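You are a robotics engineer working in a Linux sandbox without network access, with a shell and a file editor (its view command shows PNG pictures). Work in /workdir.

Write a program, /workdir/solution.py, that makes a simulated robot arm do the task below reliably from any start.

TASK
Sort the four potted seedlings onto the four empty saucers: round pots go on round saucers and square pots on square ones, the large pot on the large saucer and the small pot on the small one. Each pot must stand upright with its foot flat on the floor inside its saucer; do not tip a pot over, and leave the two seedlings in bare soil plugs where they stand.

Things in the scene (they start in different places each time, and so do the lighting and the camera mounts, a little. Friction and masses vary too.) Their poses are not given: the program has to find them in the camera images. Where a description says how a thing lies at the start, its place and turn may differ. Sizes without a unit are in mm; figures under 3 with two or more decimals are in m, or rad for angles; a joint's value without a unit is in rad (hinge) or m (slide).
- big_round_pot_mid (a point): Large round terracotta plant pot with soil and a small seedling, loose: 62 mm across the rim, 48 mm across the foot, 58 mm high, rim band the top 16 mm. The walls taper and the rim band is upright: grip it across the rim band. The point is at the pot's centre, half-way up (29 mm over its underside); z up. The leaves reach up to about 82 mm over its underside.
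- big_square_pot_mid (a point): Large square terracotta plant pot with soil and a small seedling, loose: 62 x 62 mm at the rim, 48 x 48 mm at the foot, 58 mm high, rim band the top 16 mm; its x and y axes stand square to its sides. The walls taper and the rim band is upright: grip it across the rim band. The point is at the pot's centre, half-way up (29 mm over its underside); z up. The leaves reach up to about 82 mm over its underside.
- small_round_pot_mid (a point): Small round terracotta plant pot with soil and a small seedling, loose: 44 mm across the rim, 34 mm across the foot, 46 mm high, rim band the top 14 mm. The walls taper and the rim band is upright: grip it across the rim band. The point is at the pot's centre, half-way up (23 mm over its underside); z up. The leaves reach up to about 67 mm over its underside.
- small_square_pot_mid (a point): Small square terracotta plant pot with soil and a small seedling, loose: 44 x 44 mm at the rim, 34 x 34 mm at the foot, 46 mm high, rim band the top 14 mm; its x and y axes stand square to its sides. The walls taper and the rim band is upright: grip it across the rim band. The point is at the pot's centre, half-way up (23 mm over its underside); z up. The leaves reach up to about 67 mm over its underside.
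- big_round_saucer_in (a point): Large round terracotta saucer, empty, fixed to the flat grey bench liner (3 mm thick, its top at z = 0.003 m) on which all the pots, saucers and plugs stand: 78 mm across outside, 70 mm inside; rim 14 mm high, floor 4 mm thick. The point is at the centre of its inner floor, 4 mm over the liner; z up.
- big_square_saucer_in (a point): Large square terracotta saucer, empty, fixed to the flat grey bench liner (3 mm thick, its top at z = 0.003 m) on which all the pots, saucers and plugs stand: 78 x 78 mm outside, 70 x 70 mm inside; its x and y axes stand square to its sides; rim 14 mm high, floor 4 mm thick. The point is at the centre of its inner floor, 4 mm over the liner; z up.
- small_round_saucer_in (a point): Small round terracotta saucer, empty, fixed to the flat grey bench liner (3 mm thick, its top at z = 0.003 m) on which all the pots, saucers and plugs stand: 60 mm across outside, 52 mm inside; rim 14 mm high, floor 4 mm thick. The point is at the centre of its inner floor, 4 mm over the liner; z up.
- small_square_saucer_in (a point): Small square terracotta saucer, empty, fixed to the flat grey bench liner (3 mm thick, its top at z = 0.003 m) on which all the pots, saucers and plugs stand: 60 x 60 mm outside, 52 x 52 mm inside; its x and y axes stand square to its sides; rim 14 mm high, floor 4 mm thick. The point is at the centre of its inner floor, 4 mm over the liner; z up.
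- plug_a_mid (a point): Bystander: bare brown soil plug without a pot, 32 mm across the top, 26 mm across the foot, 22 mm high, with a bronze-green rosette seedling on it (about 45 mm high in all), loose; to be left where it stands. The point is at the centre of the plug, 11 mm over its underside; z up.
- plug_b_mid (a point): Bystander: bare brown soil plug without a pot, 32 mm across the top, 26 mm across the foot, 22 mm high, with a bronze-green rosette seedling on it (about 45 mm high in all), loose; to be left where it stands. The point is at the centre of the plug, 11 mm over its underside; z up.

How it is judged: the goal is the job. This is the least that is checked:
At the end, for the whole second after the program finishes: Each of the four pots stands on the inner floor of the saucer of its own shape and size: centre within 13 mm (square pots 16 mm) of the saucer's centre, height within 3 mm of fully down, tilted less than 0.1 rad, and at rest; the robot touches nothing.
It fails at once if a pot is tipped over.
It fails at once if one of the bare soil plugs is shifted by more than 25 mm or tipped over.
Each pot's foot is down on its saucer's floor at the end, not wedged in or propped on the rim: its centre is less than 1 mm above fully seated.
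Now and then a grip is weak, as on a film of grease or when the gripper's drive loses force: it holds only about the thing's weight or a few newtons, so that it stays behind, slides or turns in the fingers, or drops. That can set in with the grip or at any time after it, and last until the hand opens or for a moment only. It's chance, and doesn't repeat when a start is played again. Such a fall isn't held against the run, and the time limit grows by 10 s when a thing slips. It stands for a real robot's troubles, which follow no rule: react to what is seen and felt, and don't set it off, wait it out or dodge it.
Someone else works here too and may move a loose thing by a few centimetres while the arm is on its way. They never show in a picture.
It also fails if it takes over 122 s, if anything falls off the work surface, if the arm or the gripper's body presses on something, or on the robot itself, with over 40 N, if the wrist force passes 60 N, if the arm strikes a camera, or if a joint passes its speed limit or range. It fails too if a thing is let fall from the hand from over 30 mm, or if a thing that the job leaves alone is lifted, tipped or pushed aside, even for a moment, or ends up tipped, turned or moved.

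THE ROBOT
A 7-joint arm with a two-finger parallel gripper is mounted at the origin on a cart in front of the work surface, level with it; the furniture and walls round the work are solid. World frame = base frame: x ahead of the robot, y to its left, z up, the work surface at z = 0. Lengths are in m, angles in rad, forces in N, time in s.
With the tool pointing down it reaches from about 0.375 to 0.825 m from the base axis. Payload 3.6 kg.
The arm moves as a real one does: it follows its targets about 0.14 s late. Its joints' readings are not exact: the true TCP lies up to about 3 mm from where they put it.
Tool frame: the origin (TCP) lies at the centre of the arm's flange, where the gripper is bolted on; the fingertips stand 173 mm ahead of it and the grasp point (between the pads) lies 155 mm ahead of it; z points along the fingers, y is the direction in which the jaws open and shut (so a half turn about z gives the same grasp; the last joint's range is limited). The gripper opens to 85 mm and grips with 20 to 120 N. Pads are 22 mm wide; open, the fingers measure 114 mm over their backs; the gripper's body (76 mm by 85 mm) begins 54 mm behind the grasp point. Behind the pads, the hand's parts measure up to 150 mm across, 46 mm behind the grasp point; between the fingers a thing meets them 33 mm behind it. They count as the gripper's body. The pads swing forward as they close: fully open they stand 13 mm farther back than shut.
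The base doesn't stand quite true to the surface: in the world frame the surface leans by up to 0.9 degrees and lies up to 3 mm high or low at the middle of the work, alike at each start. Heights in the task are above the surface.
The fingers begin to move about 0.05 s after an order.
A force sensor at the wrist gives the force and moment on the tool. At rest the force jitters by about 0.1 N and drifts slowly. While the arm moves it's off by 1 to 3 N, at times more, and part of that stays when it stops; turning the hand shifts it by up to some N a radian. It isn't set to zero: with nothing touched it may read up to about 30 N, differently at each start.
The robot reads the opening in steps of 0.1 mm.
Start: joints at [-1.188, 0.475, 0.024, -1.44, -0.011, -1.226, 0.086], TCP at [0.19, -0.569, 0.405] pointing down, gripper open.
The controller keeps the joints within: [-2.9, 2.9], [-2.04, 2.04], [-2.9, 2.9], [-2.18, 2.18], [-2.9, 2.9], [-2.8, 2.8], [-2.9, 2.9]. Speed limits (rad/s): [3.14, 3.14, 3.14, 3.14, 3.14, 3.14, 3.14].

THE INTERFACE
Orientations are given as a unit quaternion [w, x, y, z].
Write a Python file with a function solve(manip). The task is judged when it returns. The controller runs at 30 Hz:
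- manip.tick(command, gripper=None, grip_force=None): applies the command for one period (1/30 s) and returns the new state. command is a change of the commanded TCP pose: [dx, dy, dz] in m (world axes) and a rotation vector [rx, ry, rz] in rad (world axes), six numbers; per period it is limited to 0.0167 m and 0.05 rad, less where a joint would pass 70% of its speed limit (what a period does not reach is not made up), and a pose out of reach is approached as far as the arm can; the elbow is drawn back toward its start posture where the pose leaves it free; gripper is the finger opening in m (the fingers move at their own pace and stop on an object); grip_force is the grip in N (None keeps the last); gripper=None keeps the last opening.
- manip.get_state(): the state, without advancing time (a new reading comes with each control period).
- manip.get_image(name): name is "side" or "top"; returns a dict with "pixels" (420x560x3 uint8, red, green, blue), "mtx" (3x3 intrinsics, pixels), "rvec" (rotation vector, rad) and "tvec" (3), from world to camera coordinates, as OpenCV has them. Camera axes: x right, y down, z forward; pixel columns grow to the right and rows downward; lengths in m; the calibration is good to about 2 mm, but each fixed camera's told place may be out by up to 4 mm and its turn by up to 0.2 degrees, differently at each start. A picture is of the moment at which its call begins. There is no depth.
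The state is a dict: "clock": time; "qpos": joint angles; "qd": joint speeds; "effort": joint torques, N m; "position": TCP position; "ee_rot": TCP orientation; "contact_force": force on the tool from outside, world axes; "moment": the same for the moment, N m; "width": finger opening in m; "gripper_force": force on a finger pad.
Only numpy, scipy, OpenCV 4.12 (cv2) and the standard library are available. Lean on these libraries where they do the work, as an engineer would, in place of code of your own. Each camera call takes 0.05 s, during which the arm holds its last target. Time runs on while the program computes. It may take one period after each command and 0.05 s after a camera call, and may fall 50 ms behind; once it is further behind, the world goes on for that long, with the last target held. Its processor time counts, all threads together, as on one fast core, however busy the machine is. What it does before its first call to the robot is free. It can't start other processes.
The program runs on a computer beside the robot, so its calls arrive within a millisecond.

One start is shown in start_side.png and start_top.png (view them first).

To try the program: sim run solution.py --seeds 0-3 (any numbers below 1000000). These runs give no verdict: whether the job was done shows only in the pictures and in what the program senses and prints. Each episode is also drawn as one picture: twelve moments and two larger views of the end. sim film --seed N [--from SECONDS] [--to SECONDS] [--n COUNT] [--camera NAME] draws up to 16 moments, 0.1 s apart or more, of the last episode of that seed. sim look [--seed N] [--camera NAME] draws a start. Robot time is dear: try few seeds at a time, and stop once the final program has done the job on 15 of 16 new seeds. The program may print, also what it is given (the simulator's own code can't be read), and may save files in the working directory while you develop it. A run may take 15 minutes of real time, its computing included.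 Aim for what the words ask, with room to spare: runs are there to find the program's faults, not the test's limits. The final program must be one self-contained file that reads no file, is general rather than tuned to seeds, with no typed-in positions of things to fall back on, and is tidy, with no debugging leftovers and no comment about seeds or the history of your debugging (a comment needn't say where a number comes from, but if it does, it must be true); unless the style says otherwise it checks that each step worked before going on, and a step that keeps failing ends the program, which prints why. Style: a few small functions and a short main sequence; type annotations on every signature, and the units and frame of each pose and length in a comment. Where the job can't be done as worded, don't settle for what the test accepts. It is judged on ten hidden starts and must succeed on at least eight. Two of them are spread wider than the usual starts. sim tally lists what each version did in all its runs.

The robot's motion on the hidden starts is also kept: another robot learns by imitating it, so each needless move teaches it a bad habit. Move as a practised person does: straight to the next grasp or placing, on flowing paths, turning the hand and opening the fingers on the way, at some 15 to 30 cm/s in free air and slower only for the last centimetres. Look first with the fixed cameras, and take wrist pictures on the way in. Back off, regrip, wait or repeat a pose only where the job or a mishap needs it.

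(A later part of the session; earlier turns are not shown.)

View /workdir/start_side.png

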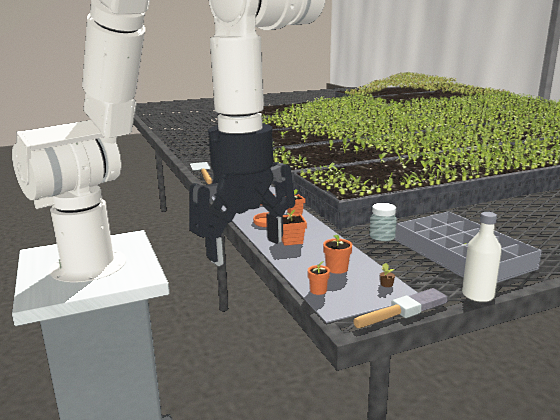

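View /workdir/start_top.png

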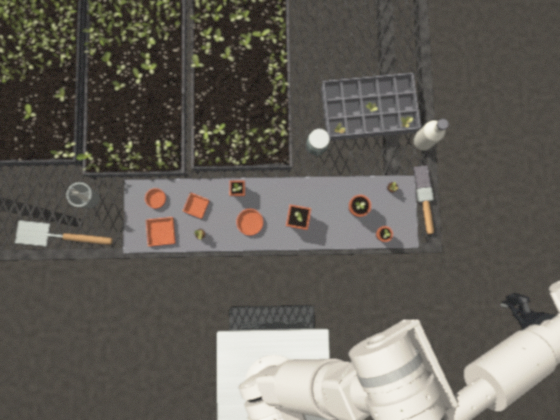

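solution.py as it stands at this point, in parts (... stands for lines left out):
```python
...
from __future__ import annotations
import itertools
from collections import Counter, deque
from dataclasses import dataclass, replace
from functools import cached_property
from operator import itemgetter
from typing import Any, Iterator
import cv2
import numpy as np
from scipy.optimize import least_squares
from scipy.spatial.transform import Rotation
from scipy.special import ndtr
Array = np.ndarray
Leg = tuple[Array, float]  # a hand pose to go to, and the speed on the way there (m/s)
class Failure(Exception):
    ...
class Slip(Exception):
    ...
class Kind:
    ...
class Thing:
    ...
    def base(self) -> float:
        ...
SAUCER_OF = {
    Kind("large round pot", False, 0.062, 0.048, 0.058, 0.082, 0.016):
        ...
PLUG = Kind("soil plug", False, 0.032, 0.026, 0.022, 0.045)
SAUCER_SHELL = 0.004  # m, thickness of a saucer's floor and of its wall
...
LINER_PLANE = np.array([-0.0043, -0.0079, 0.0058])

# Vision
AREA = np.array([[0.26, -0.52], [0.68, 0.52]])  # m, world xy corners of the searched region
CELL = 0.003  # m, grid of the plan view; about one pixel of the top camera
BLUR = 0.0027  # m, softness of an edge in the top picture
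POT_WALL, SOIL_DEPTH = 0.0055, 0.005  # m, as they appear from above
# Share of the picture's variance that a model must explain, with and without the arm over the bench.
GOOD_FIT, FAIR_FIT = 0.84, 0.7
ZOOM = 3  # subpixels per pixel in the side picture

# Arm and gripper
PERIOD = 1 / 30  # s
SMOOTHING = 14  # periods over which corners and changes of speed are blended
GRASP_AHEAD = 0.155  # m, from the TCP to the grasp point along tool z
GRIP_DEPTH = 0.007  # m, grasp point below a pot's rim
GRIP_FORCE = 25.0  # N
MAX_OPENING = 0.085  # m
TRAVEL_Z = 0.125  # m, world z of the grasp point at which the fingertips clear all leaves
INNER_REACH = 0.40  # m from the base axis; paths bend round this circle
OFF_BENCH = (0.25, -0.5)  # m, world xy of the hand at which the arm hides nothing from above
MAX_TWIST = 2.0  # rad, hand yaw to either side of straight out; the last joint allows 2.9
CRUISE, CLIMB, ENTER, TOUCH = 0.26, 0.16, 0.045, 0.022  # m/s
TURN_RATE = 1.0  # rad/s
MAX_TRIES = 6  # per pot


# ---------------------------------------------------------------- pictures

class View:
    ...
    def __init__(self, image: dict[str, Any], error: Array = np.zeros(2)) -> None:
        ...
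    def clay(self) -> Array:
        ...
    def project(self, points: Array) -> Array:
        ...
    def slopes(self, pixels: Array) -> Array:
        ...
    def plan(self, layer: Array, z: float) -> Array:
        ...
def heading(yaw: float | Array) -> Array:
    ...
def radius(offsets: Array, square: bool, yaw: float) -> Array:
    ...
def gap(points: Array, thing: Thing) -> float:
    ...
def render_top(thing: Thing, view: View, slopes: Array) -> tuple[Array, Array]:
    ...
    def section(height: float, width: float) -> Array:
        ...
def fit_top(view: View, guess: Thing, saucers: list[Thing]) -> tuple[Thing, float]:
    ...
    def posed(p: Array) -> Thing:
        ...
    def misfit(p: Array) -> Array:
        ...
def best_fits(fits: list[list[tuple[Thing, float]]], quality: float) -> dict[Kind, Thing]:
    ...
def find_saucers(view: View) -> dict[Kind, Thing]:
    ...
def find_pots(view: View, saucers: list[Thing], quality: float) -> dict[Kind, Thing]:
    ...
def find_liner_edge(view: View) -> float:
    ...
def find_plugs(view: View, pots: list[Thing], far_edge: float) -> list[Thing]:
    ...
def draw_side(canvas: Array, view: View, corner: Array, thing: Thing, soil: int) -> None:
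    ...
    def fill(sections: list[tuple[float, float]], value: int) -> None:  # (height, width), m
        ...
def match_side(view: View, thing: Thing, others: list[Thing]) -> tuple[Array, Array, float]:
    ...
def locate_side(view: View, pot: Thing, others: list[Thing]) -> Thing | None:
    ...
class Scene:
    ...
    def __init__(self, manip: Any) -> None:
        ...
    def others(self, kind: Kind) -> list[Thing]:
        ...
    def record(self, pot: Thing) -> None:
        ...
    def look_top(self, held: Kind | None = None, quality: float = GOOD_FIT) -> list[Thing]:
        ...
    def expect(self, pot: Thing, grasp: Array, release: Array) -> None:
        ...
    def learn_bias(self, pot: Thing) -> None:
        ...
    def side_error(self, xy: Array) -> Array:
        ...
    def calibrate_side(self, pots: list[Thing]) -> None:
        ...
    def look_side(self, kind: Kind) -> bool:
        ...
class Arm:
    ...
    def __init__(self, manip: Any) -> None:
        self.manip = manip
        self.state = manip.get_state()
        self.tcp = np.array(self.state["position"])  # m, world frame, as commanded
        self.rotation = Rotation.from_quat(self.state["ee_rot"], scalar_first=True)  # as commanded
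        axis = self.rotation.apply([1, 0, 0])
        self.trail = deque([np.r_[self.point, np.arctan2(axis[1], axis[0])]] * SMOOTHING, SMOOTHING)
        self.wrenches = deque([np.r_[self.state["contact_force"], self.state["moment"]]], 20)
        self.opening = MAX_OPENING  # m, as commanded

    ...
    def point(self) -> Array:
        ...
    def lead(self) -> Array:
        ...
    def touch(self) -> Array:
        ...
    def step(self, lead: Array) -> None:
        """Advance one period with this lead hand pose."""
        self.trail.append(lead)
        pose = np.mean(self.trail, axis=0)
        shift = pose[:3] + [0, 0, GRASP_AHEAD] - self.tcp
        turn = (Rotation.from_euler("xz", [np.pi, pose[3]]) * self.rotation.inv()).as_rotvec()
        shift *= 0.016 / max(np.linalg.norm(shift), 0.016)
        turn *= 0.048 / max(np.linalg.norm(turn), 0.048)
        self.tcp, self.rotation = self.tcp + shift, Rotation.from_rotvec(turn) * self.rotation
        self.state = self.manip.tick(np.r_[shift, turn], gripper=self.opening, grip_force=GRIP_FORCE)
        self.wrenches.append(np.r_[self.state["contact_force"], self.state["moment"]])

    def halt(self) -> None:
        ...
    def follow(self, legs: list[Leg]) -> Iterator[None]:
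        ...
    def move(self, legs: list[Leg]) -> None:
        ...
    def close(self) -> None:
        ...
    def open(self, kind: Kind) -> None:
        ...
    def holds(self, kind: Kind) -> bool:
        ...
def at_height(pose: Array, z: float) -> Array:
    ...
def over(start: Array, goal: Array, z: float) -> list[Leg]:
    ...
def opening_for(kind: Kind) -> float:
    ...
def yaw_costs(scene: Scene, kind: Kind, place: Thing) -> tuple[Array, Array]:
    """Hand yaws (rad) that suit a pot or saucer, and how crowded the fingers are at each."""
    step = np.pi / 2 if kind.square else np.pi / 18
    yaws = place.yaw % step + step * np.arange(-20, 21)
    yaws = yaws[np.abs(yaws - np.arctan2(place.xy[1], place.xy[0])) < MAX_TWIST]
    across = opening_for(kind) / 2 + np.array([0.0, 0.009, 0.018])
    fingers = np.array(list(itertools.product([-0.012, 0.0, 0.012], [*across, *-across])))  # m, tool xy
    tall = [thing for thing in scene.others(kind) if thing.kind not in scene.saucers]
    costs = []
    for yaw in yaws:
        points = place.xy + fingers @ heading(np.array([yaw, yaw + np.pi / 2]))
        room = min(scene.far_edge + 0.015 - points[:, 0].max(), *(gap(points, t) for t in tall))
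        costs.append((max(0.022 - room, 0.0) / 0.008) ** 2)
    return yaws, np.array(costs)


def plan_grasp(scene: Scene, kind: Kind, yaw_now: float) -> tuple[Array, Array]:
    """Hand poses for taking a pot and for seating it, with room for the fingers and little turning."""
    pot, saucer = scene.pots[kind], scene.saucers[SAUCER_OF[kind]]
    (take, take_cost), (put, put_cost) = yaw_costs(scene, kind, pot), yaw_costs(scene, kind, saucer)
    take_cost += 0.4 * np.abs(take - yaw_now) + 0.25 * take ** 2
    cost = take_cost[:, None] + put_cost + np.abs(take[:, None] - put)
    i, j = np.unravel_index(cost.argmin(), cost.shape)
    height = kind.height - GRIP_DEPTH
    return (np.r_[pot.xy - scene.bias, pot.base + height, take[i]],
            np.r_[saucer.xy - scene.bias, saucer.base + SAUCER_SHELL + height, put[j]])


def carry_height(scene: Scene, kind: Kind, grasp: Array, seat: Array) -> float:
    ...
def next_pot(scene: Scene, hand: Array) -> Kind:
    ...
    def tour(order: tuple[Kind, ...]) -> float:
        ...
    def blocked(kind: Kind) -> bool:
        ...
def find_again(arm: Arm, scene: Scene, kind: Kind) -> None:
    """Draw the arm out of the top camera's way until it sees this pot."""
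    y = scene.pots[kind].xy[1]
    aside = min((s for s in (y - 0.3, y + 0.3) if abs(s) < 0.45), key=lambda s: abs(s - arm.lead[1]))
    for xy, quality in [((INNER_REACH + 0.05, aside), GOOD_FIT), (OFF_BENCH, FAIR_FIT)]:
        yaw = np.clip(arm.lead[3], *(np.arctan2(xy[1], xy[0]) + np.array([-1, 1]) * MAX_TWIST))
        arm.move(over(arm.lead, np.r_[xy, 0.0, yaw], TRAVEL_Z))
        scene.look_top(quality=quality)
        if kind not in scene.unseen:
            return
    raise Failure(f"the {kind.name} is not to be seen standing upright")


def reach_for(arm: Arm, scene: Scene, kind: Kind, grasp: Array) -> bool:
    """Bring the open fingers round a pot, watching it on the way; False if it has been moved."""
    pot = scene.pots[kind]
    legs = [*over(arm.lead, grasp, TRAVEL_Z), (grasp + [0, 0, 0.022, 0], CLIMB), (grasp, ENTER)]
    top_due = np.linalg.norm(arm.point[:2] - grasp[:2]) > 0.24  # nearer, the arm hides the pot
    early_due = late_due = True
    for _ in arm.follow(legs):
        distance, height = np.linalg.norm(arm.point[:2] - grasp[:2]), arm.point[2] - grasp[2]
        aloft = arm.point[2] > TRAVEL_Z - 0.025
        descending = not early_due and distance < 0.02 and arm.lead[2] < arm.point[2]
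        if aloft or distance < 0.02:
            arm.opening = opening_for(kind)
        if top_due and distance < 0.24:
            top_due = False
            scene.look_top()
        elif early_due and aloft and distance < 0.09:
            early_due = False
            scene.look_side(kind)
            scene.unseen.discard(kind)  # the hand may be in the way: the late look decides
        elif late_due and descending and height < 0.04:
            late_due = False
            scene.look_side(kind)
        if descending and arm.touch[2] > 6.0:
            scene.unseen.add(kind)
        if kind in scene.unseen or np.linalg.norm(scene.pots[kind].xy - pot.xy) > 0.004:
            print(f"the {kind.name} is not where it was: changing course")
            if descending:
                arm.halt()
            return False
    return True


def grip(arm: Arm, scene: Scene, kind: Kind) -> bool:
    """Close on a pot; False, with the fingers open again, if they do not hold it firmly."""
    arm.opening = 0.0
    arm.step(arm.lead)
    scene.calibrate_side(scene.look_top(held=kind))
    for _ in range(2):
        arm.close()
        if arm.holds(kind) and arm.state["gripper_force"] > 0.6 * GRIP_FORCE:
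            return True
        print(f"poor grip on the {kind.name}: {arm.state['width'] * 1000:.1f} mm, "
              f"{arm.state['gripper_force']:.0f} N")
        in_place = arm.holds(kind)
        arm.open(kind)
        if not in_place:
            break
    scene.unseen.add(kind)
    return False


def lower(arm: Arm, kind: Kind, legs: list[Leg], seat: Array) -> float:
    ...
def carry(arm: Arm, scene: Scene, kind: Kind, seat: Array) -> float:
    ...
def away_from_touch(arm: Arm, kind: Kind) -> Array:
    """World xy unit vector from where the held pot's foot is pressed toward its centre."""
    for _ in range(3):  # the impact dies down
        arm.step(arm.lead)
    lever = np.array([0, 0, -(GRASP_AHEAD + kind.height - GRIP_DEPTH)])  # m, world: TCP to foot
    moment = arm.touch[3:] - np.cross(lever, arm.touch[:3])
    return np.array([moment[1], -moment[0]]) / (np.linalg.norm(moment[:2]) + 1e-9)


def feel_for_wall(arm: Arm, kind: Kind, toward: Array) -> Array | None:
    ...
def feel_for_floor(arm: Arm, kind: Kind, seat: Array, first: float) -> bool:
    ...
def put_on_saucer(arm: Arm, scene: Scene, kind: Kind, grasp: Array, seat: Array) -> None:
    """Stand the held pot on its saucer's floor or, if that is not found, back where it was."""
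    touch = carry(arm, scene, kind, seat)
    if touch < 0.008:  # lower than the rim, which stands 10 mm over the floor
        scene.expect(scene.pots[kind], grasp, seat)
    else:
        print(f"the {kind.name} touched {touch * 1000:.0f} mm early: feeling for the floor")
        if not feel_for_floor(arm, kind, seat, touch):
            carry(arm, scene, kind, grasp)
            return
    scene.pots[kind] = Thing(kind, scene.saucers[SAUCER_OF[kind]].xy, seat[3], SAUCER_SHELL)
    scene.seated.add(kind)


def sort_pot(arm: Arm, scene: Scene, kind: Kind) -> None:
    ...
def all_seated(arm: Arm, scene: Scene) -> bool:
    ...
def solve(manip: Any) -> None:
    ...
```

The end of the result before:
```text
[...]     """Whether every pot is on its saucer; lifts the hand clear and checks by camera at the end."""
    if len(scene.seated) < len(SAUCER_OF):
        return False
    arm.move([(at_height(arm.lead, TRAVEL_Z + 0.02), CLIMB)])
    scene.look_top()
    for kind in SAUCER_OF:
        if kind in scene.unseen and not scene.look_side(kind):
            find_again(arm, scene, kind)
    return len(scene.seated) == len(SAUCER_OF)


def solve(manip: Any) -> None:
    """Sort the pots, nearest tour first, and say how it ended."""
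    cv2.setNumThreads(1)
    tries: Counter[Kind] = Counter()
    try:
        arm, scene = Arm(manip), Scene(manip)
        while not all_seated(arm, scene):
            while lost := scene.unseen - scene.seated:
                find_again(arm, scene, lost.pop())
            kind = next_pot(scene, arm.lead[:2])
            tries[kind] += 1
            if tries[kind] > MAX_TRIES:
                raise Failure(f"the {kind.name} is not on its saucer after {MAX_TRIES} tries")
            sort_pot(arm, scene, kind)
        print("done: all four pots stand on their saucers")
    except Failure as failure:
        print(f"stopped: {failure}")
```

```bash
cd /workdir; python3 - <<'E'
import pickle,glob,numpy as np
np.set_printoptions(precision=1,suppress=True,linewidth=220)
log,_=pickle.load(open('data/r15535144.pkl','rb'))
for a,b in [(18.0,18.8),(20.7,21.5),(23.4,24.3)]:
    L=[s for s in log if a<s['clock']<b]
    for k,f in [('z',lambda s:s['position'][2]*1e3-155),('w',lambda s:s['width']*1e3),('g',lambda s:s['gripper_force']),('fz',lambda s:s['contact_force'][2]-log[0]['contact_force'][2])]: print(k,np.array([f(s) for s in L]))
    print()
# every grip in the logs: when did the pad force first dip, relative to the closing
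for f in sorted(glob.glob('data/r1[45]*.pkl')):
    log,_=pickle.load(open(f,'rb')); g=np.array([s['gripper_force'] for s in log]); w=np.array([s['w'] for s in log]); t=np.array([s['clock'] for s in log])
    on=np.flatnonzero((w[1:]==0)&(w[:-1]>0)); out=[]
    for i in on:
        j=i+1+np.argmax(w[i+1:]>0); k=i+12
        if j<=k: continue
        d=np.flatnonzero(g[k:j]<g[k-2]-2.2)
        out.append('.' if not len(d) else f'[{t[k+d[0]]-t[i]:.1f}s for {len(d)/30:.1f} min{g[k:j].min():.0f}]')
    print(f[-8:-4],*out)
E
```

```text
z [55.4 55.3 55.1 55.  55.2 55.1 55.  55.  55.  55.  54.5 54.5 55.  56.3 58.2 60.6 63.3 66.6 70.6 74.9 79.6 84.3]
w [77.2 72.8 68.2 63.5 61.  61.  61.  61.  61.  61.  61.  61.  61.6 61.6 61.6 61.6 61.6 61.6 61.6 59.  54.1 49. ]
g [ 0.   0.   0.   0.  27.9 29.1 29.2 29.3 29.6 29.3 28.6 28.4 11.6 11.2  9.7  8.6  7.3  5.6  3.4  0.   0.   0. ]
fz [-0.1  0.   0.3  0.4  0.9 15.2 18.1 19.1 22.2 18.7  2.6 -2.1 -1.5 -1.3 -1.1 -0.7 -1.3 -0.9 -0.2  0.1  0.7  0.4]

z [55.2 55.1 55.1 55.4 55.3 55.3 55.3 55.3 55.3 54.9 54.9 55.2 56.2 57.9 60.1 62.9 66.4 70.4 74.9 79.6 84.4 88.3 88.9 88. ]
w [72.8 68.2 63.5 61.  61.  61.  61.  61.  61.  61.  61.  61.  61.  61.3 61.3 61.3 61.3 61.3 59.  54.  49.  47.8 52.2 57.1]
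g [ 0.   0.   0.  28.1 29.2 29.1 29.  29.2 29.3 28.6 28.4 28.4 28.4 20.  18.5 14.5 11.3  7.1  0.   0.   0.   0.   0.   0. ]
fz [ 0.1  0.   0.3  1.3 14.4 13.  12.2 14.3 15.3  2.  -2.3 -2.8 -2.9 -2.7 -1.8 -2.1 -1.7 -1.3 -0.6  0.4 -0.5  2.9  1.6 -1.3]

z [ 55.1  55.3  55.2  55.2  55.3  55.2  55.2  55.2  55.3  55.4  56.   57.5  59.6  62.5  66.   70.1  74.5  79.2  84.   88.7  93.3  97.6 101.6 105.2 108.7 112.1 114.8]
w [63.5 61.  61.  61.  61.  61.  61.  61.  61.  61.  61.  61.  61.  61.  61.  61.  61.  61.  61.  61.  61.  61.  61.  61.  61.  61.  61. ]
g [ 0.  28.2 29.1 28.9 28.9 29.  29.  29.  28.8 28.  28.  28.  28.  28.  28.  28.  28.  28.  28.  28.  28.  28.  28.  28.  28.  28.  28. ]
fz [ 0.1  0.5 11.5  9.3  8.1 10.1 10.   9.4  6.8 -3.  -2.3 -2.2 -2.5 -2.2 -2.6 -2.3 -2.3 -1.5 -1.6 -2.2 -1.2 -0.9 -1.1 -2.  -1.2  0.2 -1.2]

2753 . . . .
6579 . . . .
6952 . . . .
5650 . . . .
3748 . . . .
5277 . . . .
3460 . . . .
3294 . . . .
3309 . . . .
9862 . . . .
7017 . . . .
4434 [1.2s for 0.1 min6] [0.5s for 2.4 min12] . .
6080 . . [3.4s for 0.4 min21] .
0617 . . . [2.7s for 1.2 min21]
0735 . [0.5s for 0.1 min4] . .
3497 . . . . . .
7950 . . . .
2308 . . . .
7553 . . . .
3108 . . . .
1351 . . . . [0.5s for 8.5 min28] . .
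8589 . . . [0.6s for 0.2 min0] [0.6s for 0.1 min23]
2163 . . . .
6690 . . . .
8886 . . . [1.3s for 0.1 min13]
9451 . . . .
1412 . . . .
5144 . . [0.5s for 0.3 min0] [0.6s for 0.2 min0] . .
```

```bash
cd /workdir; python3 - <<'E'
s=open('/workdir/solution.py').read()
def rep(a,b):
    global s
    assert s.count(a)==1,(a,s.count(a)); s=s.replace(a,b)
rep('''    if touch < 0.008:  # lower than the rim, which stands 10 mm over the floor
        scene.expect(scene.pots[kind], grasp, seat)
    else:
''','''    if abs(touch) < 0.002:  # the pot has not slid in the fingers
        scene.expect(scene.pots[kind], grasp, seat)
    elif touch > 0.008:  # it may be on the rim, which stands 10 mm over the floor
''')
rep('''        self.trail = deque([np.r_[self.point, np.arctan2(axis[1], axis[0])]] * SMOOTHING, SMOOTHING)
        self.wrenches = deque([np.r_[self.state["contact_force"], self.state["moment"]]], 20)
''','''        start = np.r_[self.point, np.arctan2(axis[1], axis[0])]  # hand pose
        self.trail = deque([start] * SMOOTHING, SMOOTHING)  # the latest lead poses
        self.wrenches: deque[Array] = deque(maxlen=20)  # the latest forces (N) and moments (N m)
''')
rep('''        shift *= 0.016 / max(np.linalg.norm(shift), 0.016)
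        turn *= 0.048 / max(np.linalg.norm(turn), 0.048)
''','''        shift *= MAX_SHIFT / max(np.linalg.norm(shift), MAX_SHIFT)
        turn *= MAX_TURN / max(np.linalg.norm(turn), MAX_TURN)
''')
rep('''SMOOTHING = 14''','''MAX_SHIFT, MAX_TURN = 0.016, 0.048  # m and rad per period, just inside the controller's limits
SMOOTHING = 14''')
rep('''CRUISE, CLIMB, ENTER, TOUCH = 0.26, 0.16, 0.045, 0.022  # m/s
''','''CRUISE, CLIMB = 0.26, 0.16  # m/s in free air: across, and up or down
ENTER, TOUCH = 0.045, 0.022  # m/s for the last centimetres: round a pot, and onto a saucer
''')
rep('''    across = opening_for(kind) / 2 + np.array([0.0, 0.009, 0.018])
    fingers = np.array(list(itertools.product([-0.012, 0.0, 0.012], [*across, *-across])))  # m, tool xy
''','''    across = opening_for(kind) / 2 + np.array([0.0, 0.009, 0.018])  # m, tool y: pad to finger back
    fingers = np.array([(x, y) for x in (-0.012, 0.0, 0.012) for y in (*across, *-across)])  # tool xy
''')
rep('''        distance, height = np.linalg.norm(arm.point[:2] - grasp[:2]), arm.point[2] - grasp[2]
''','''        distance = np.linalg.norm(arm.point[:2] - grasp[:2])  # m, level
        height = arm.point[2] - grasp[2]  # m, over the grasp
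''')
rep('''    y = scene.pots[kind].xy[1]
''','''    y = scene.pots[kind].xy[1]  # m, world; the hand goes 0.3 m to one side of it
''')
rep('''    arm.step(arm.lead)
    scene.calibrate_side(scene.look_top(held=kind))
''','''    arm.step(arm.lead)
    scene.calibrate_side(scene.look_top(held=kind))  # while the fingers close
''')
rep('''    take_cost += 0.4 * np.abs(take - yaw_now) + 0.25 * take ** 2
''','''    take_cost += 0.4 * np.abs(take - yaw_now) + 0.25 * take ** 2  # at yaw 0 the jaws lie along the liner
'''.replace("at yaw 0 the jaws lie along the liner","yaw 0: jaws along the liner"))
rep('''    height = kind.height - GRIP_DEPTH
''','''    height = kind.height - GRIP_DEPTH  # m, grasp point over the pot's underside
''')
rep('''"""Hand poses for taking a pot and for seating it, with room for the fingers and little turning."""''','''"""Hand poses for taking and seating a pot, with room for the fingers and little turning."""''')
rep('''# Share of the picture's variance that a model must explain, with and without the arm over the bench.''','''# Share of the picture's variance that a model must explain, with and without the arm in the way.''')
open('/workdir/solution.py','w').write(s)
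import pickle,numpy as np
log,_=pickle.load(open('/workdir/data/r15496690.pkl','rb'))
t=np.array([s['clock'] for s in log]);p=np.array([s['position'] for s in log])
v=np.linalg.norm(np.diff(p,axis=0),axis=1)/np.diff(t)
print(np.interp(np.arange(0,14,.1),t[1:],v*100).round().astype(int))
E
awk 'length>104' solution.py; python3 -m pyflakes solution.py 2>&1 | head -3; wc -l solution.py; sim run solution.py --seeds 200-215
```

```text
[ 0  0  0  0  4  9 16 21 25 26 26 23 18 21 29 28 27 26 16 17 21 20 12 10
  6  7  6  5  3  2  1  1  1  0  1  4 10 14 16 16 14 15 18 23 25 26 26 26
 26 25 24 15 14 14 14 11  9  6  4  3  2  2  2  2  1  1  1  1  5  9 13 13
 14 16 20 24 26 26 25 14 15 17 14 15 12  7  7  5  4  3  2  1  1  0  0  0
  4 10 12 13 14 17 22 25 24 22 13 11  8  6  5  3  3  3  3  2  2  0  1  1
  1  6 10 13 15 14 12  8  9 13 15 15 13 13  9 13 13 12  7  7]
800 solution.py
seed 200: ran (30.51 s, 0.12 s of it while the program computed)
  peaks (forces smoothed over 0.04 s; joint_speed as a share of its limit): {'wrist_N': 16.79, 'joint_speed': 0.37}
  printed:
    done: all four pots stand on their saucers
seed 201: ran (29.81 s, 0.12 s of it while the program computed)
  peaks (forces smoothed over 0.04 s; joint_speed as a share of its limit): {'wrist_N': 7.79, 'joint_speed': 0.22}
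  printed:
    done: all four pots stand on their saucers
seed 202: ran (28.67 s, 0.12 s of it while the program computed)
  peaks (forces smoothed over 0.04 s; joint_speed as a share of its limit): {'wrist_N': 12.88, 'joint_speed': 0.4}
  printed:
    done: all four pots stand on their saucers
seed 203: ran (28.17 s, 0.14 s of it while the program computed)
  peaks (forces smoothed over 0.04 s; joint_speed as a share of its limit): {'wrist_N': 11.98, 'joint_speed': 0.4}; upsets: ['big_round_pot was moved 23 mm at 1.4 s']
  printed:
    the large round pot is not where it was: changing course
    done: all four pots stand on their saucers
seed 204: ran (34.29 s, 0.11 s of it while the program computed)
  peaks (forces smoothed over 0.04 s; joint_speed as a share of its limit): {'wrist_N': 10.76, 'joint_speed': 0.26}
  printed:
    the large round pot slipped out of the fingers
    done: all four pots stand on their saucers
seed 205: ran (27.12 s, 0.14 s of it while the program computed)
  peaks (forces smoothed over 0.04 s; joint_speed as a share of its limit): {'wrist_N': 9.98, 'joint_speed': 0.37}; upsets: ['big_round_pot was moved 21 mm at 5.1 s']
  printed:
    done: all four pots stand on their saucers
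seed 206: ran (28.44 s, 0.12 s of it while the program computed)
  peaks (forces smoothed over 0.04 s; joint_speed as a share of its limit): {'wrist_N': 14.21, 'joint_speed': 0.35}; upsets: ['big_round_pot was moved 22 mm at 2.0 s']
  printed:
    done: all four pots stand on their saucers
seed 207: ran (31.89 s, 0.12 s of it while the program computed)
  peaks (forces smoothed over 0.04 s; joint_speed as a share of its limit): {'wrist_N': 11.45, 'joint_speed': 0.43}; upsets: ['big_round_pot was moved 16 mm at 7.4 s']
  printed:
    the large round pot is not where it was: changing course
    done: all four pots stand on their saucers
seed 208: ran (28.97 s, 0.12 s of it while the program computed)
  peaks (forces smoothed over 0.04 s; joint_speed as a share of its limit): {'wrist_N': 21.54, 'joint_speed': 0.35}
  printed:
    done: all four pots stand on their saucers
seed 209: ran (30.78 s, 0.1 s of it while the program computed)
  peaks (forces smoothed over 0.04 s; joint_speed as a share of its limit): {'wrist_N': 11.47, 'joint_speed': 0.4}
  printed:
    the small square pot slipped out of the fingers
    done: all four pots stand on their saucers
seed 210: ran (26.85 s, 0.13 s of it while the program computed)
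  peaks (forces smoothed over 0.04 s; joint_speed as a share of its limit): {'wrist_N': 15.55, 'joint_speed': 0.19}; upsets: ['big_round_pot was moved 23 mm at 1.9 s']
  printed:
    done: all four pots stand on their saucers
seed 211: ran (30.67 s, 0.14 s of it while the program computed)
  peaks (forces smoothed over 0.04 s; joint_speed as a share of its limit): {'wrist_N': 9.96, 'joint_speed': 0.32}; upsets: ['big_round_pot was moved 22 mm at 3.8 s']
  printed:
    the large round pot is not where it was: changing course
    done: all four pots stand on their saucers
seed 212: ran (26.68 s, 0.12 s of it while the program computed)
  peaks (forces smoothed over 0.04 s; joint_speed as a share of its limit): {'wrist_N': 13.63, 'joint_speed': 0.19}
  printed:
    done: all four pots stand on their saucers
seed 213: ran (33.29 s, 0.12 s of it while the program computed)
  peaks (forces smoothed over 0.04 s; joint_speed as a share of its limit): {'wrist_N': 10.65, 'joint_speed': 0.34}
  printed:
    done: all four pots stand on their saucers
seed 214: ran (32.77 s, 0.13 s of it while the program computed)
  peaks (forces smoothed over 0.04 s; joint_speed as a share of its limit): {'wrist_N': 14.87, 'joint_speed': 0.26}; upsets: ['big_round_pot was moved 24 mm at 2.1 s']
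  printed:
    done: all four pots stand on their saucers
seed 215: ran (34.24 s, 0.12 s of it while the program computed)
  peaks (forces smoothed over 0.04 s; joint_speed as a share of its limit): {'wrist_N': 10.17, 'joint_speed': 0.37}; upsets: ['big_round_pot was moved 25 mm at 4.7 s']
  printed:
    the small round pot is not where it was: changing course
    done: all four pots stand on their saucers
seed 200 drawn, picture: /workdir/pics/film_83_200.png
seed 201 drawn, picture: /workdir/pics/film_83_201.png
seed 202 drawn, picture: /workdir/pics/film_83_202.png
seed 203 drawn, picture: /workdir/pics/film_83_203.png
seed 204 drawn, picture: /workdir/pics/film_83_204.png
seed 205 drawn, picture: /workdir/pics/film_83_205.png
seed 206 drawn, picture: /workdir/pics/film_83_206.png
seed 207 drawn, picture: /workdir/pics/film_83_207.png
seed 208 drawn, picture: /workdir/pics/film_83_208.png
seed 209 drawn, picture: /workdir/pics/film_83_209.png
seed 210 drawn, picture: /workdir/pics/film_83_210.png
seed 211 drawn, picture: /workdir/pics/film_83_211.png
seed 212 drawn, picture: /workdir/pics/film_83_212.png
seed 213 drawn, picture: /workdir/pics/film_83_213.png
seed 214 drawn, picture: /workdir/pics/film_83_214.png
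seed 215 drawn, picture: /workdir/pics/film_83_215.png
16 run
```

```bash
cd /workdir; python3 - <<'E'
import cv2,numpy as np
for n,r in enumerate([range(200,208),range(208,216)]):
    L=[]
    for s in r:
        im=cv2.imread(f'pics/film_83_{s}.png'); g=lambda a:(255*(a/255.)**.65).astype(np.uint8)
        side=cv2.resize(g(im[835:1045,810:1070]),None,fx=1.8,fy=1.8,interpolation=cv2.INTER_CUBIC)
        top=cv2.resize(g(im[835:965,125:485]),(side.shape[1],169),interpolation=cv2.INTER_CUBIC)
        c=np.vstack([side,top]); cv2.putText(c,str(s),(4,22),0,.8,(0,255,255),2); L.append(c)
    cv2.imwrite(f'pics/{"ab"[n]}.png',np.vstack([np.hstack(L[:4]),np.hstack(L[4:])]))
E
sim tally | tail -15
```

View /workdir/pics/a.png

View /workdir/pics/b.png

View /workdir/pics/film_83_215.png

```text
versions 1-3: 9 runs
version 4, dev.py: 6 runs, on seeds 2-7; peak wrist force 20 N, highest fall 0 mm
version 5, dev.py: 8 runs, on seeds 8-15; peak wrist force 20 N, highest fall 0 mm
version 6, inj1.py: 2 runs, on seeds 10-11; peak wrist force 29 N, highest fall 3 mm
version 7, inj2.py: 2 runs, on seeds 10-11; peak wrist force 27 N, highest fall 2 mm
version 8, inj1.py: 1 runs, on seeds 10; peak wrist force 24 N, highest fall 0 mm
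version 9, inj2.py: 1 runs, on seeds 11; peak wrist force 23 N, highest fall 0 mm
version 10, inj3.py: 1 runs, on seeds 10; peak wrist force 31 N, highest fall 0 mm
version 11, inj1.py: 1 runs, on seeds 11; peak wrist force 19 N, highest fall 1 mm
version 12, inj3.py: 1 runs, on seeds 10; peak wrist force 29 N, highest fall 0 mm
version 13, probe.py: 30 runs, on seeds 100-129; peak wrist force 0 N, highest fall 0 mm
version 14, dev.py: 5 runs, on seeds 101,110,113,117-118; peak wrist force 21 N, highest fall 0 mm
version 15, solution.py as it stands: 16 runs, on seeds 200-215; peak wrist force 22 N, highest fall 0 mm
```

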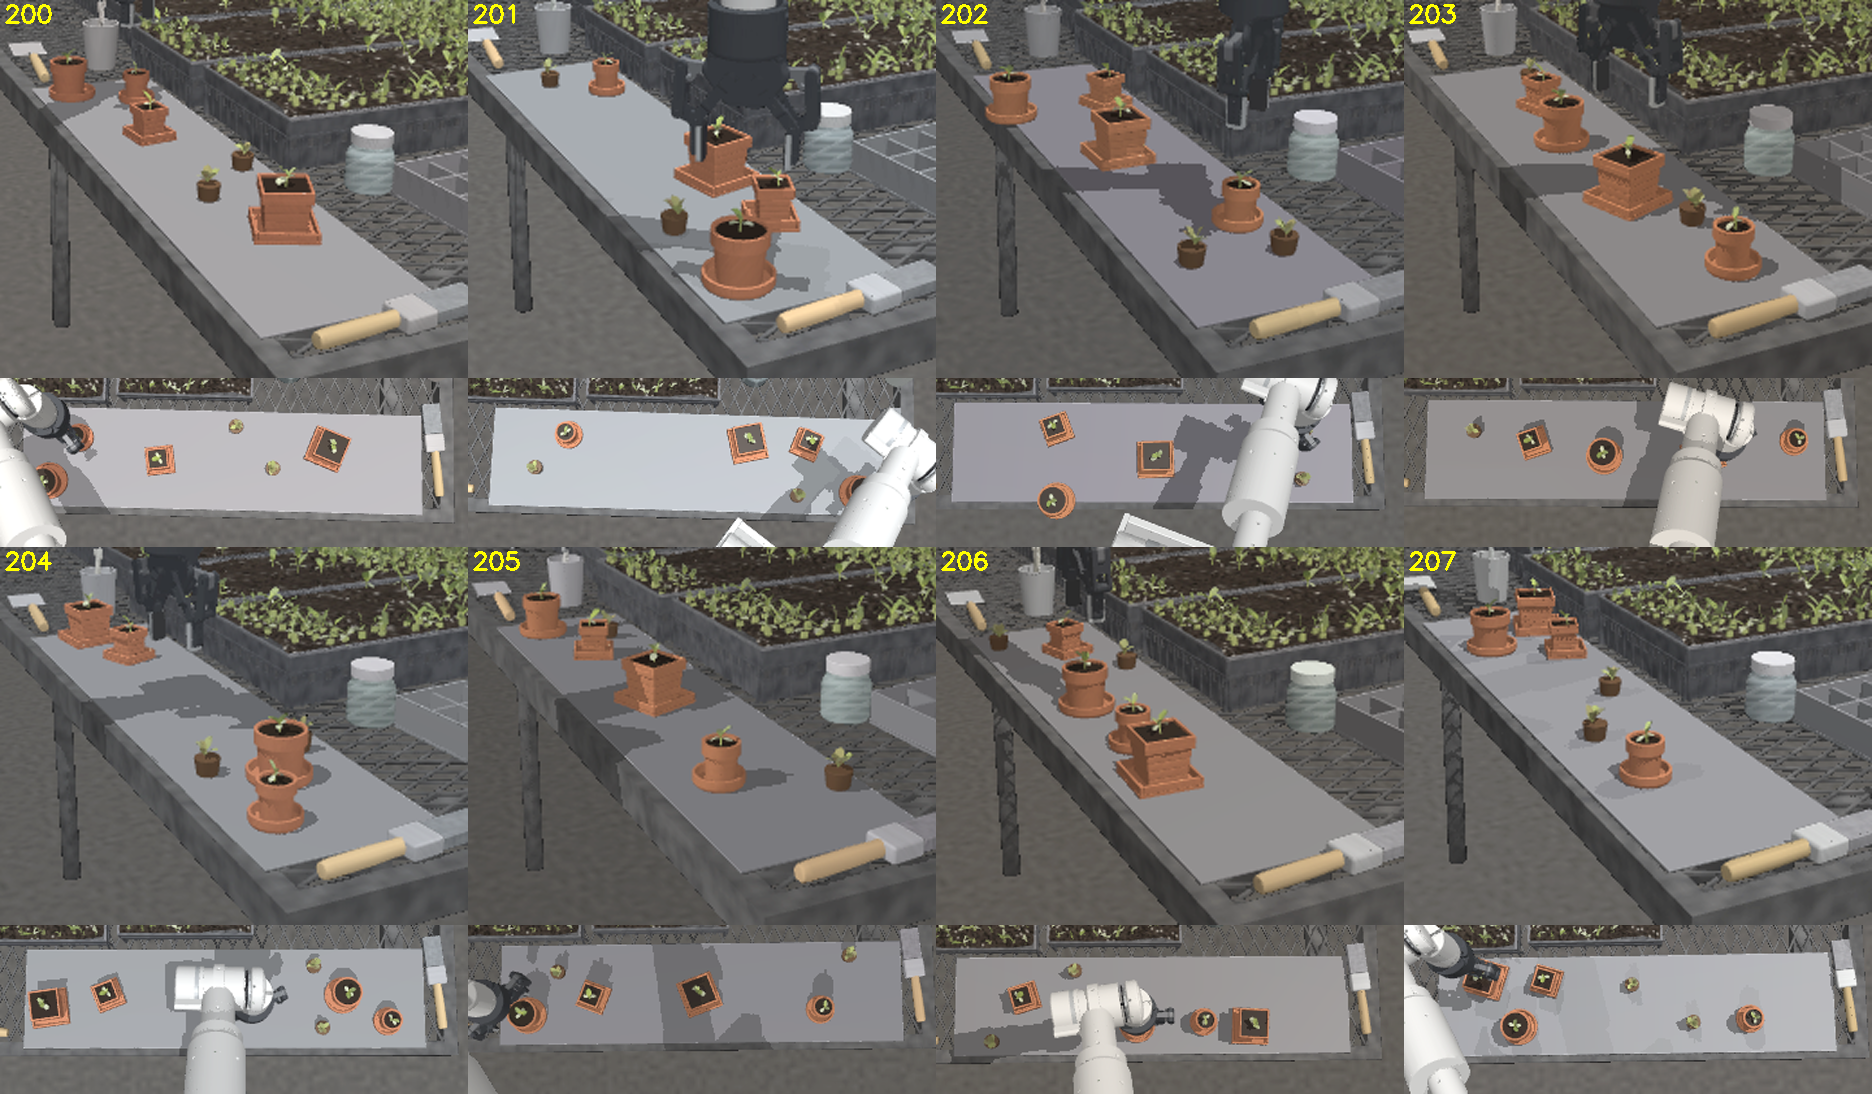

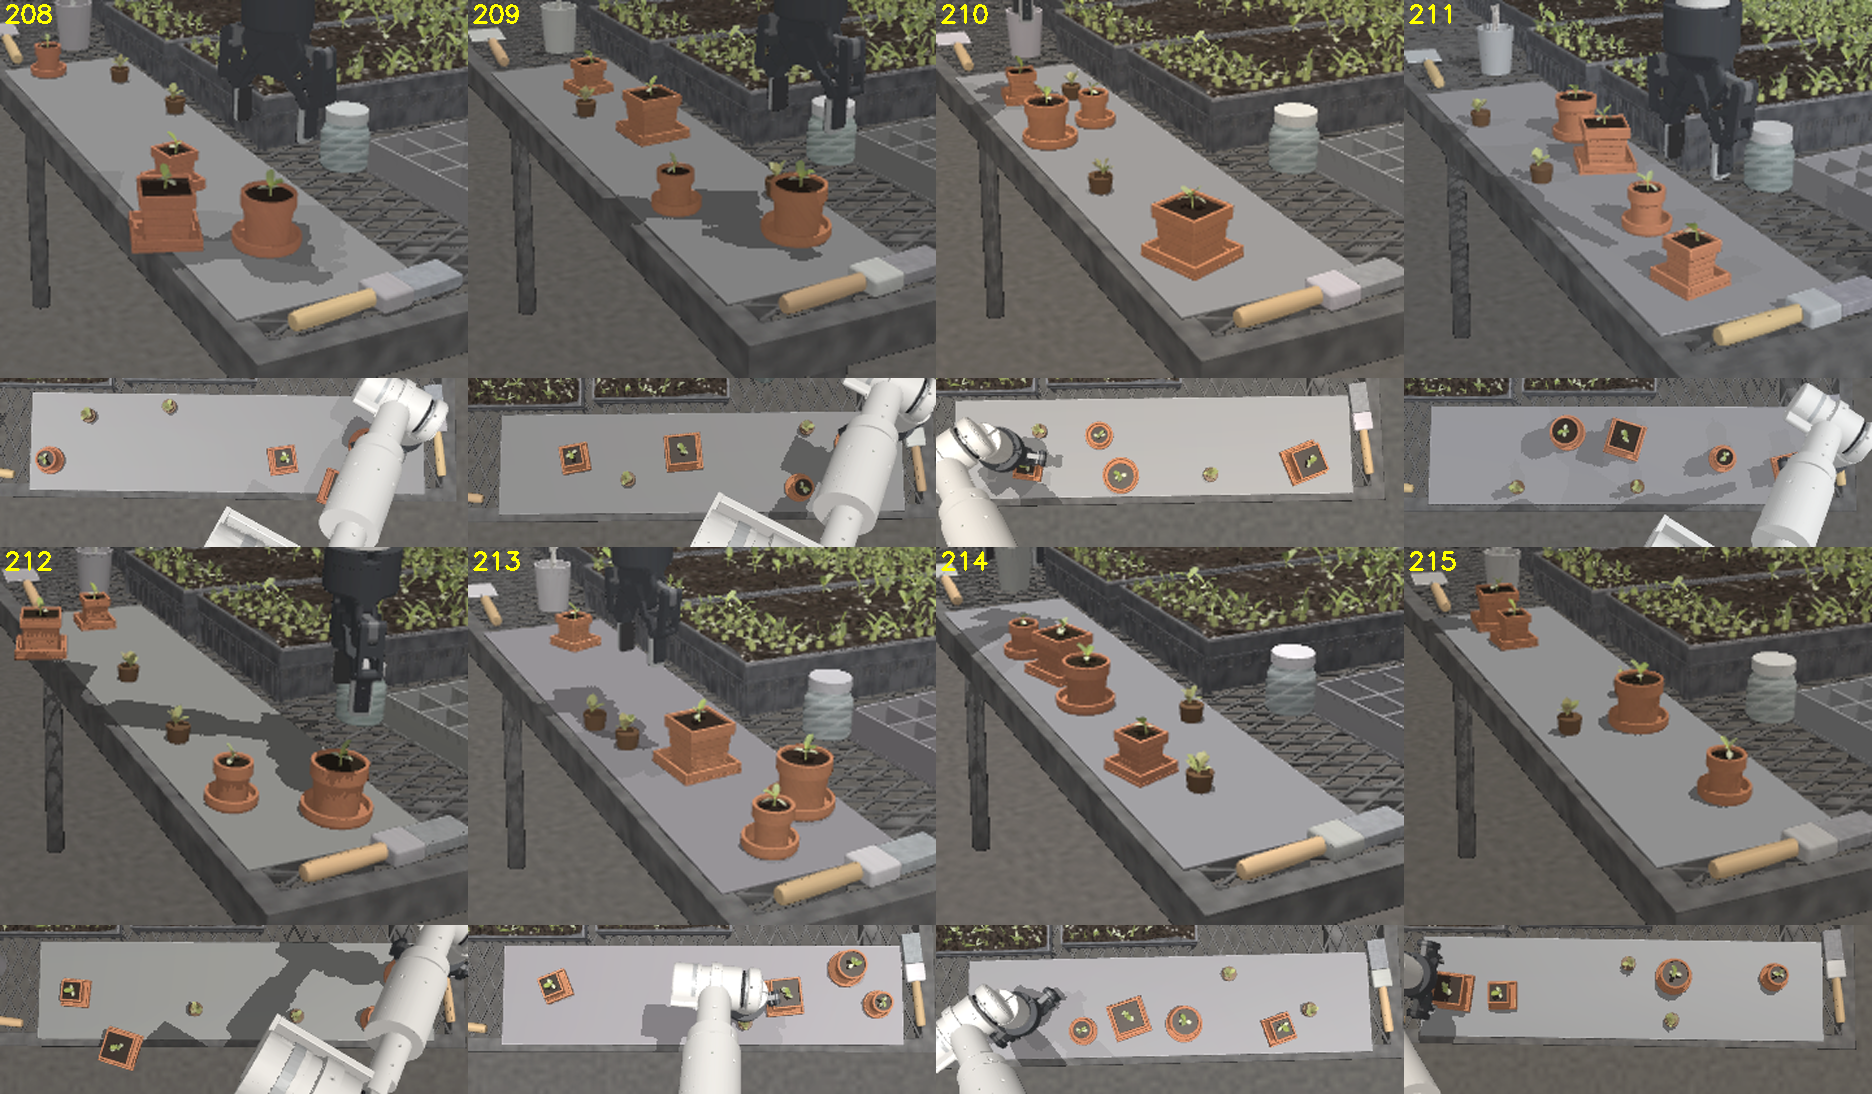

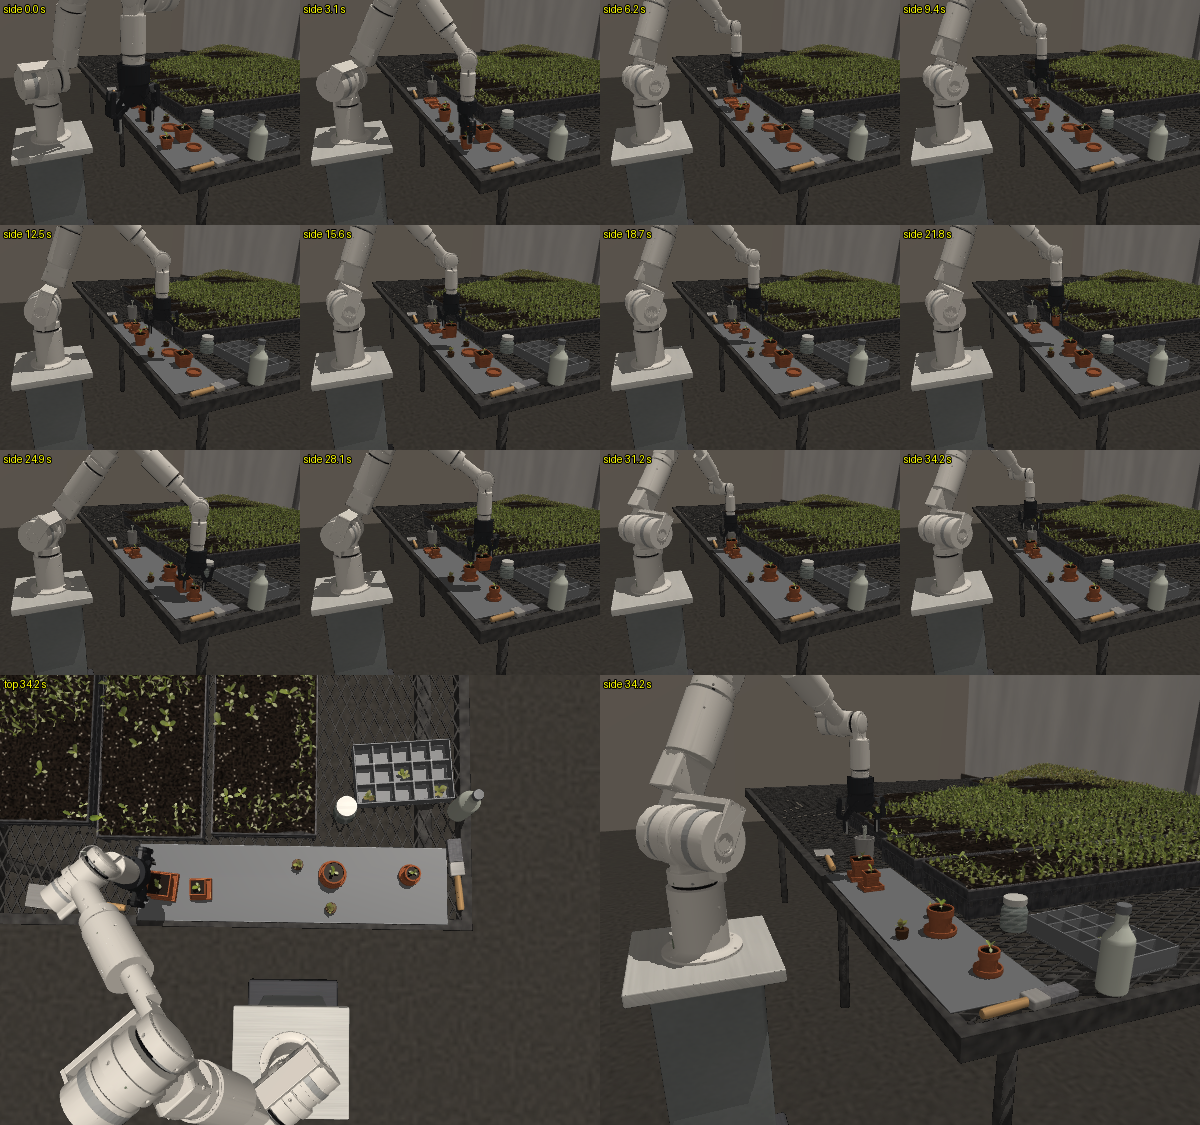

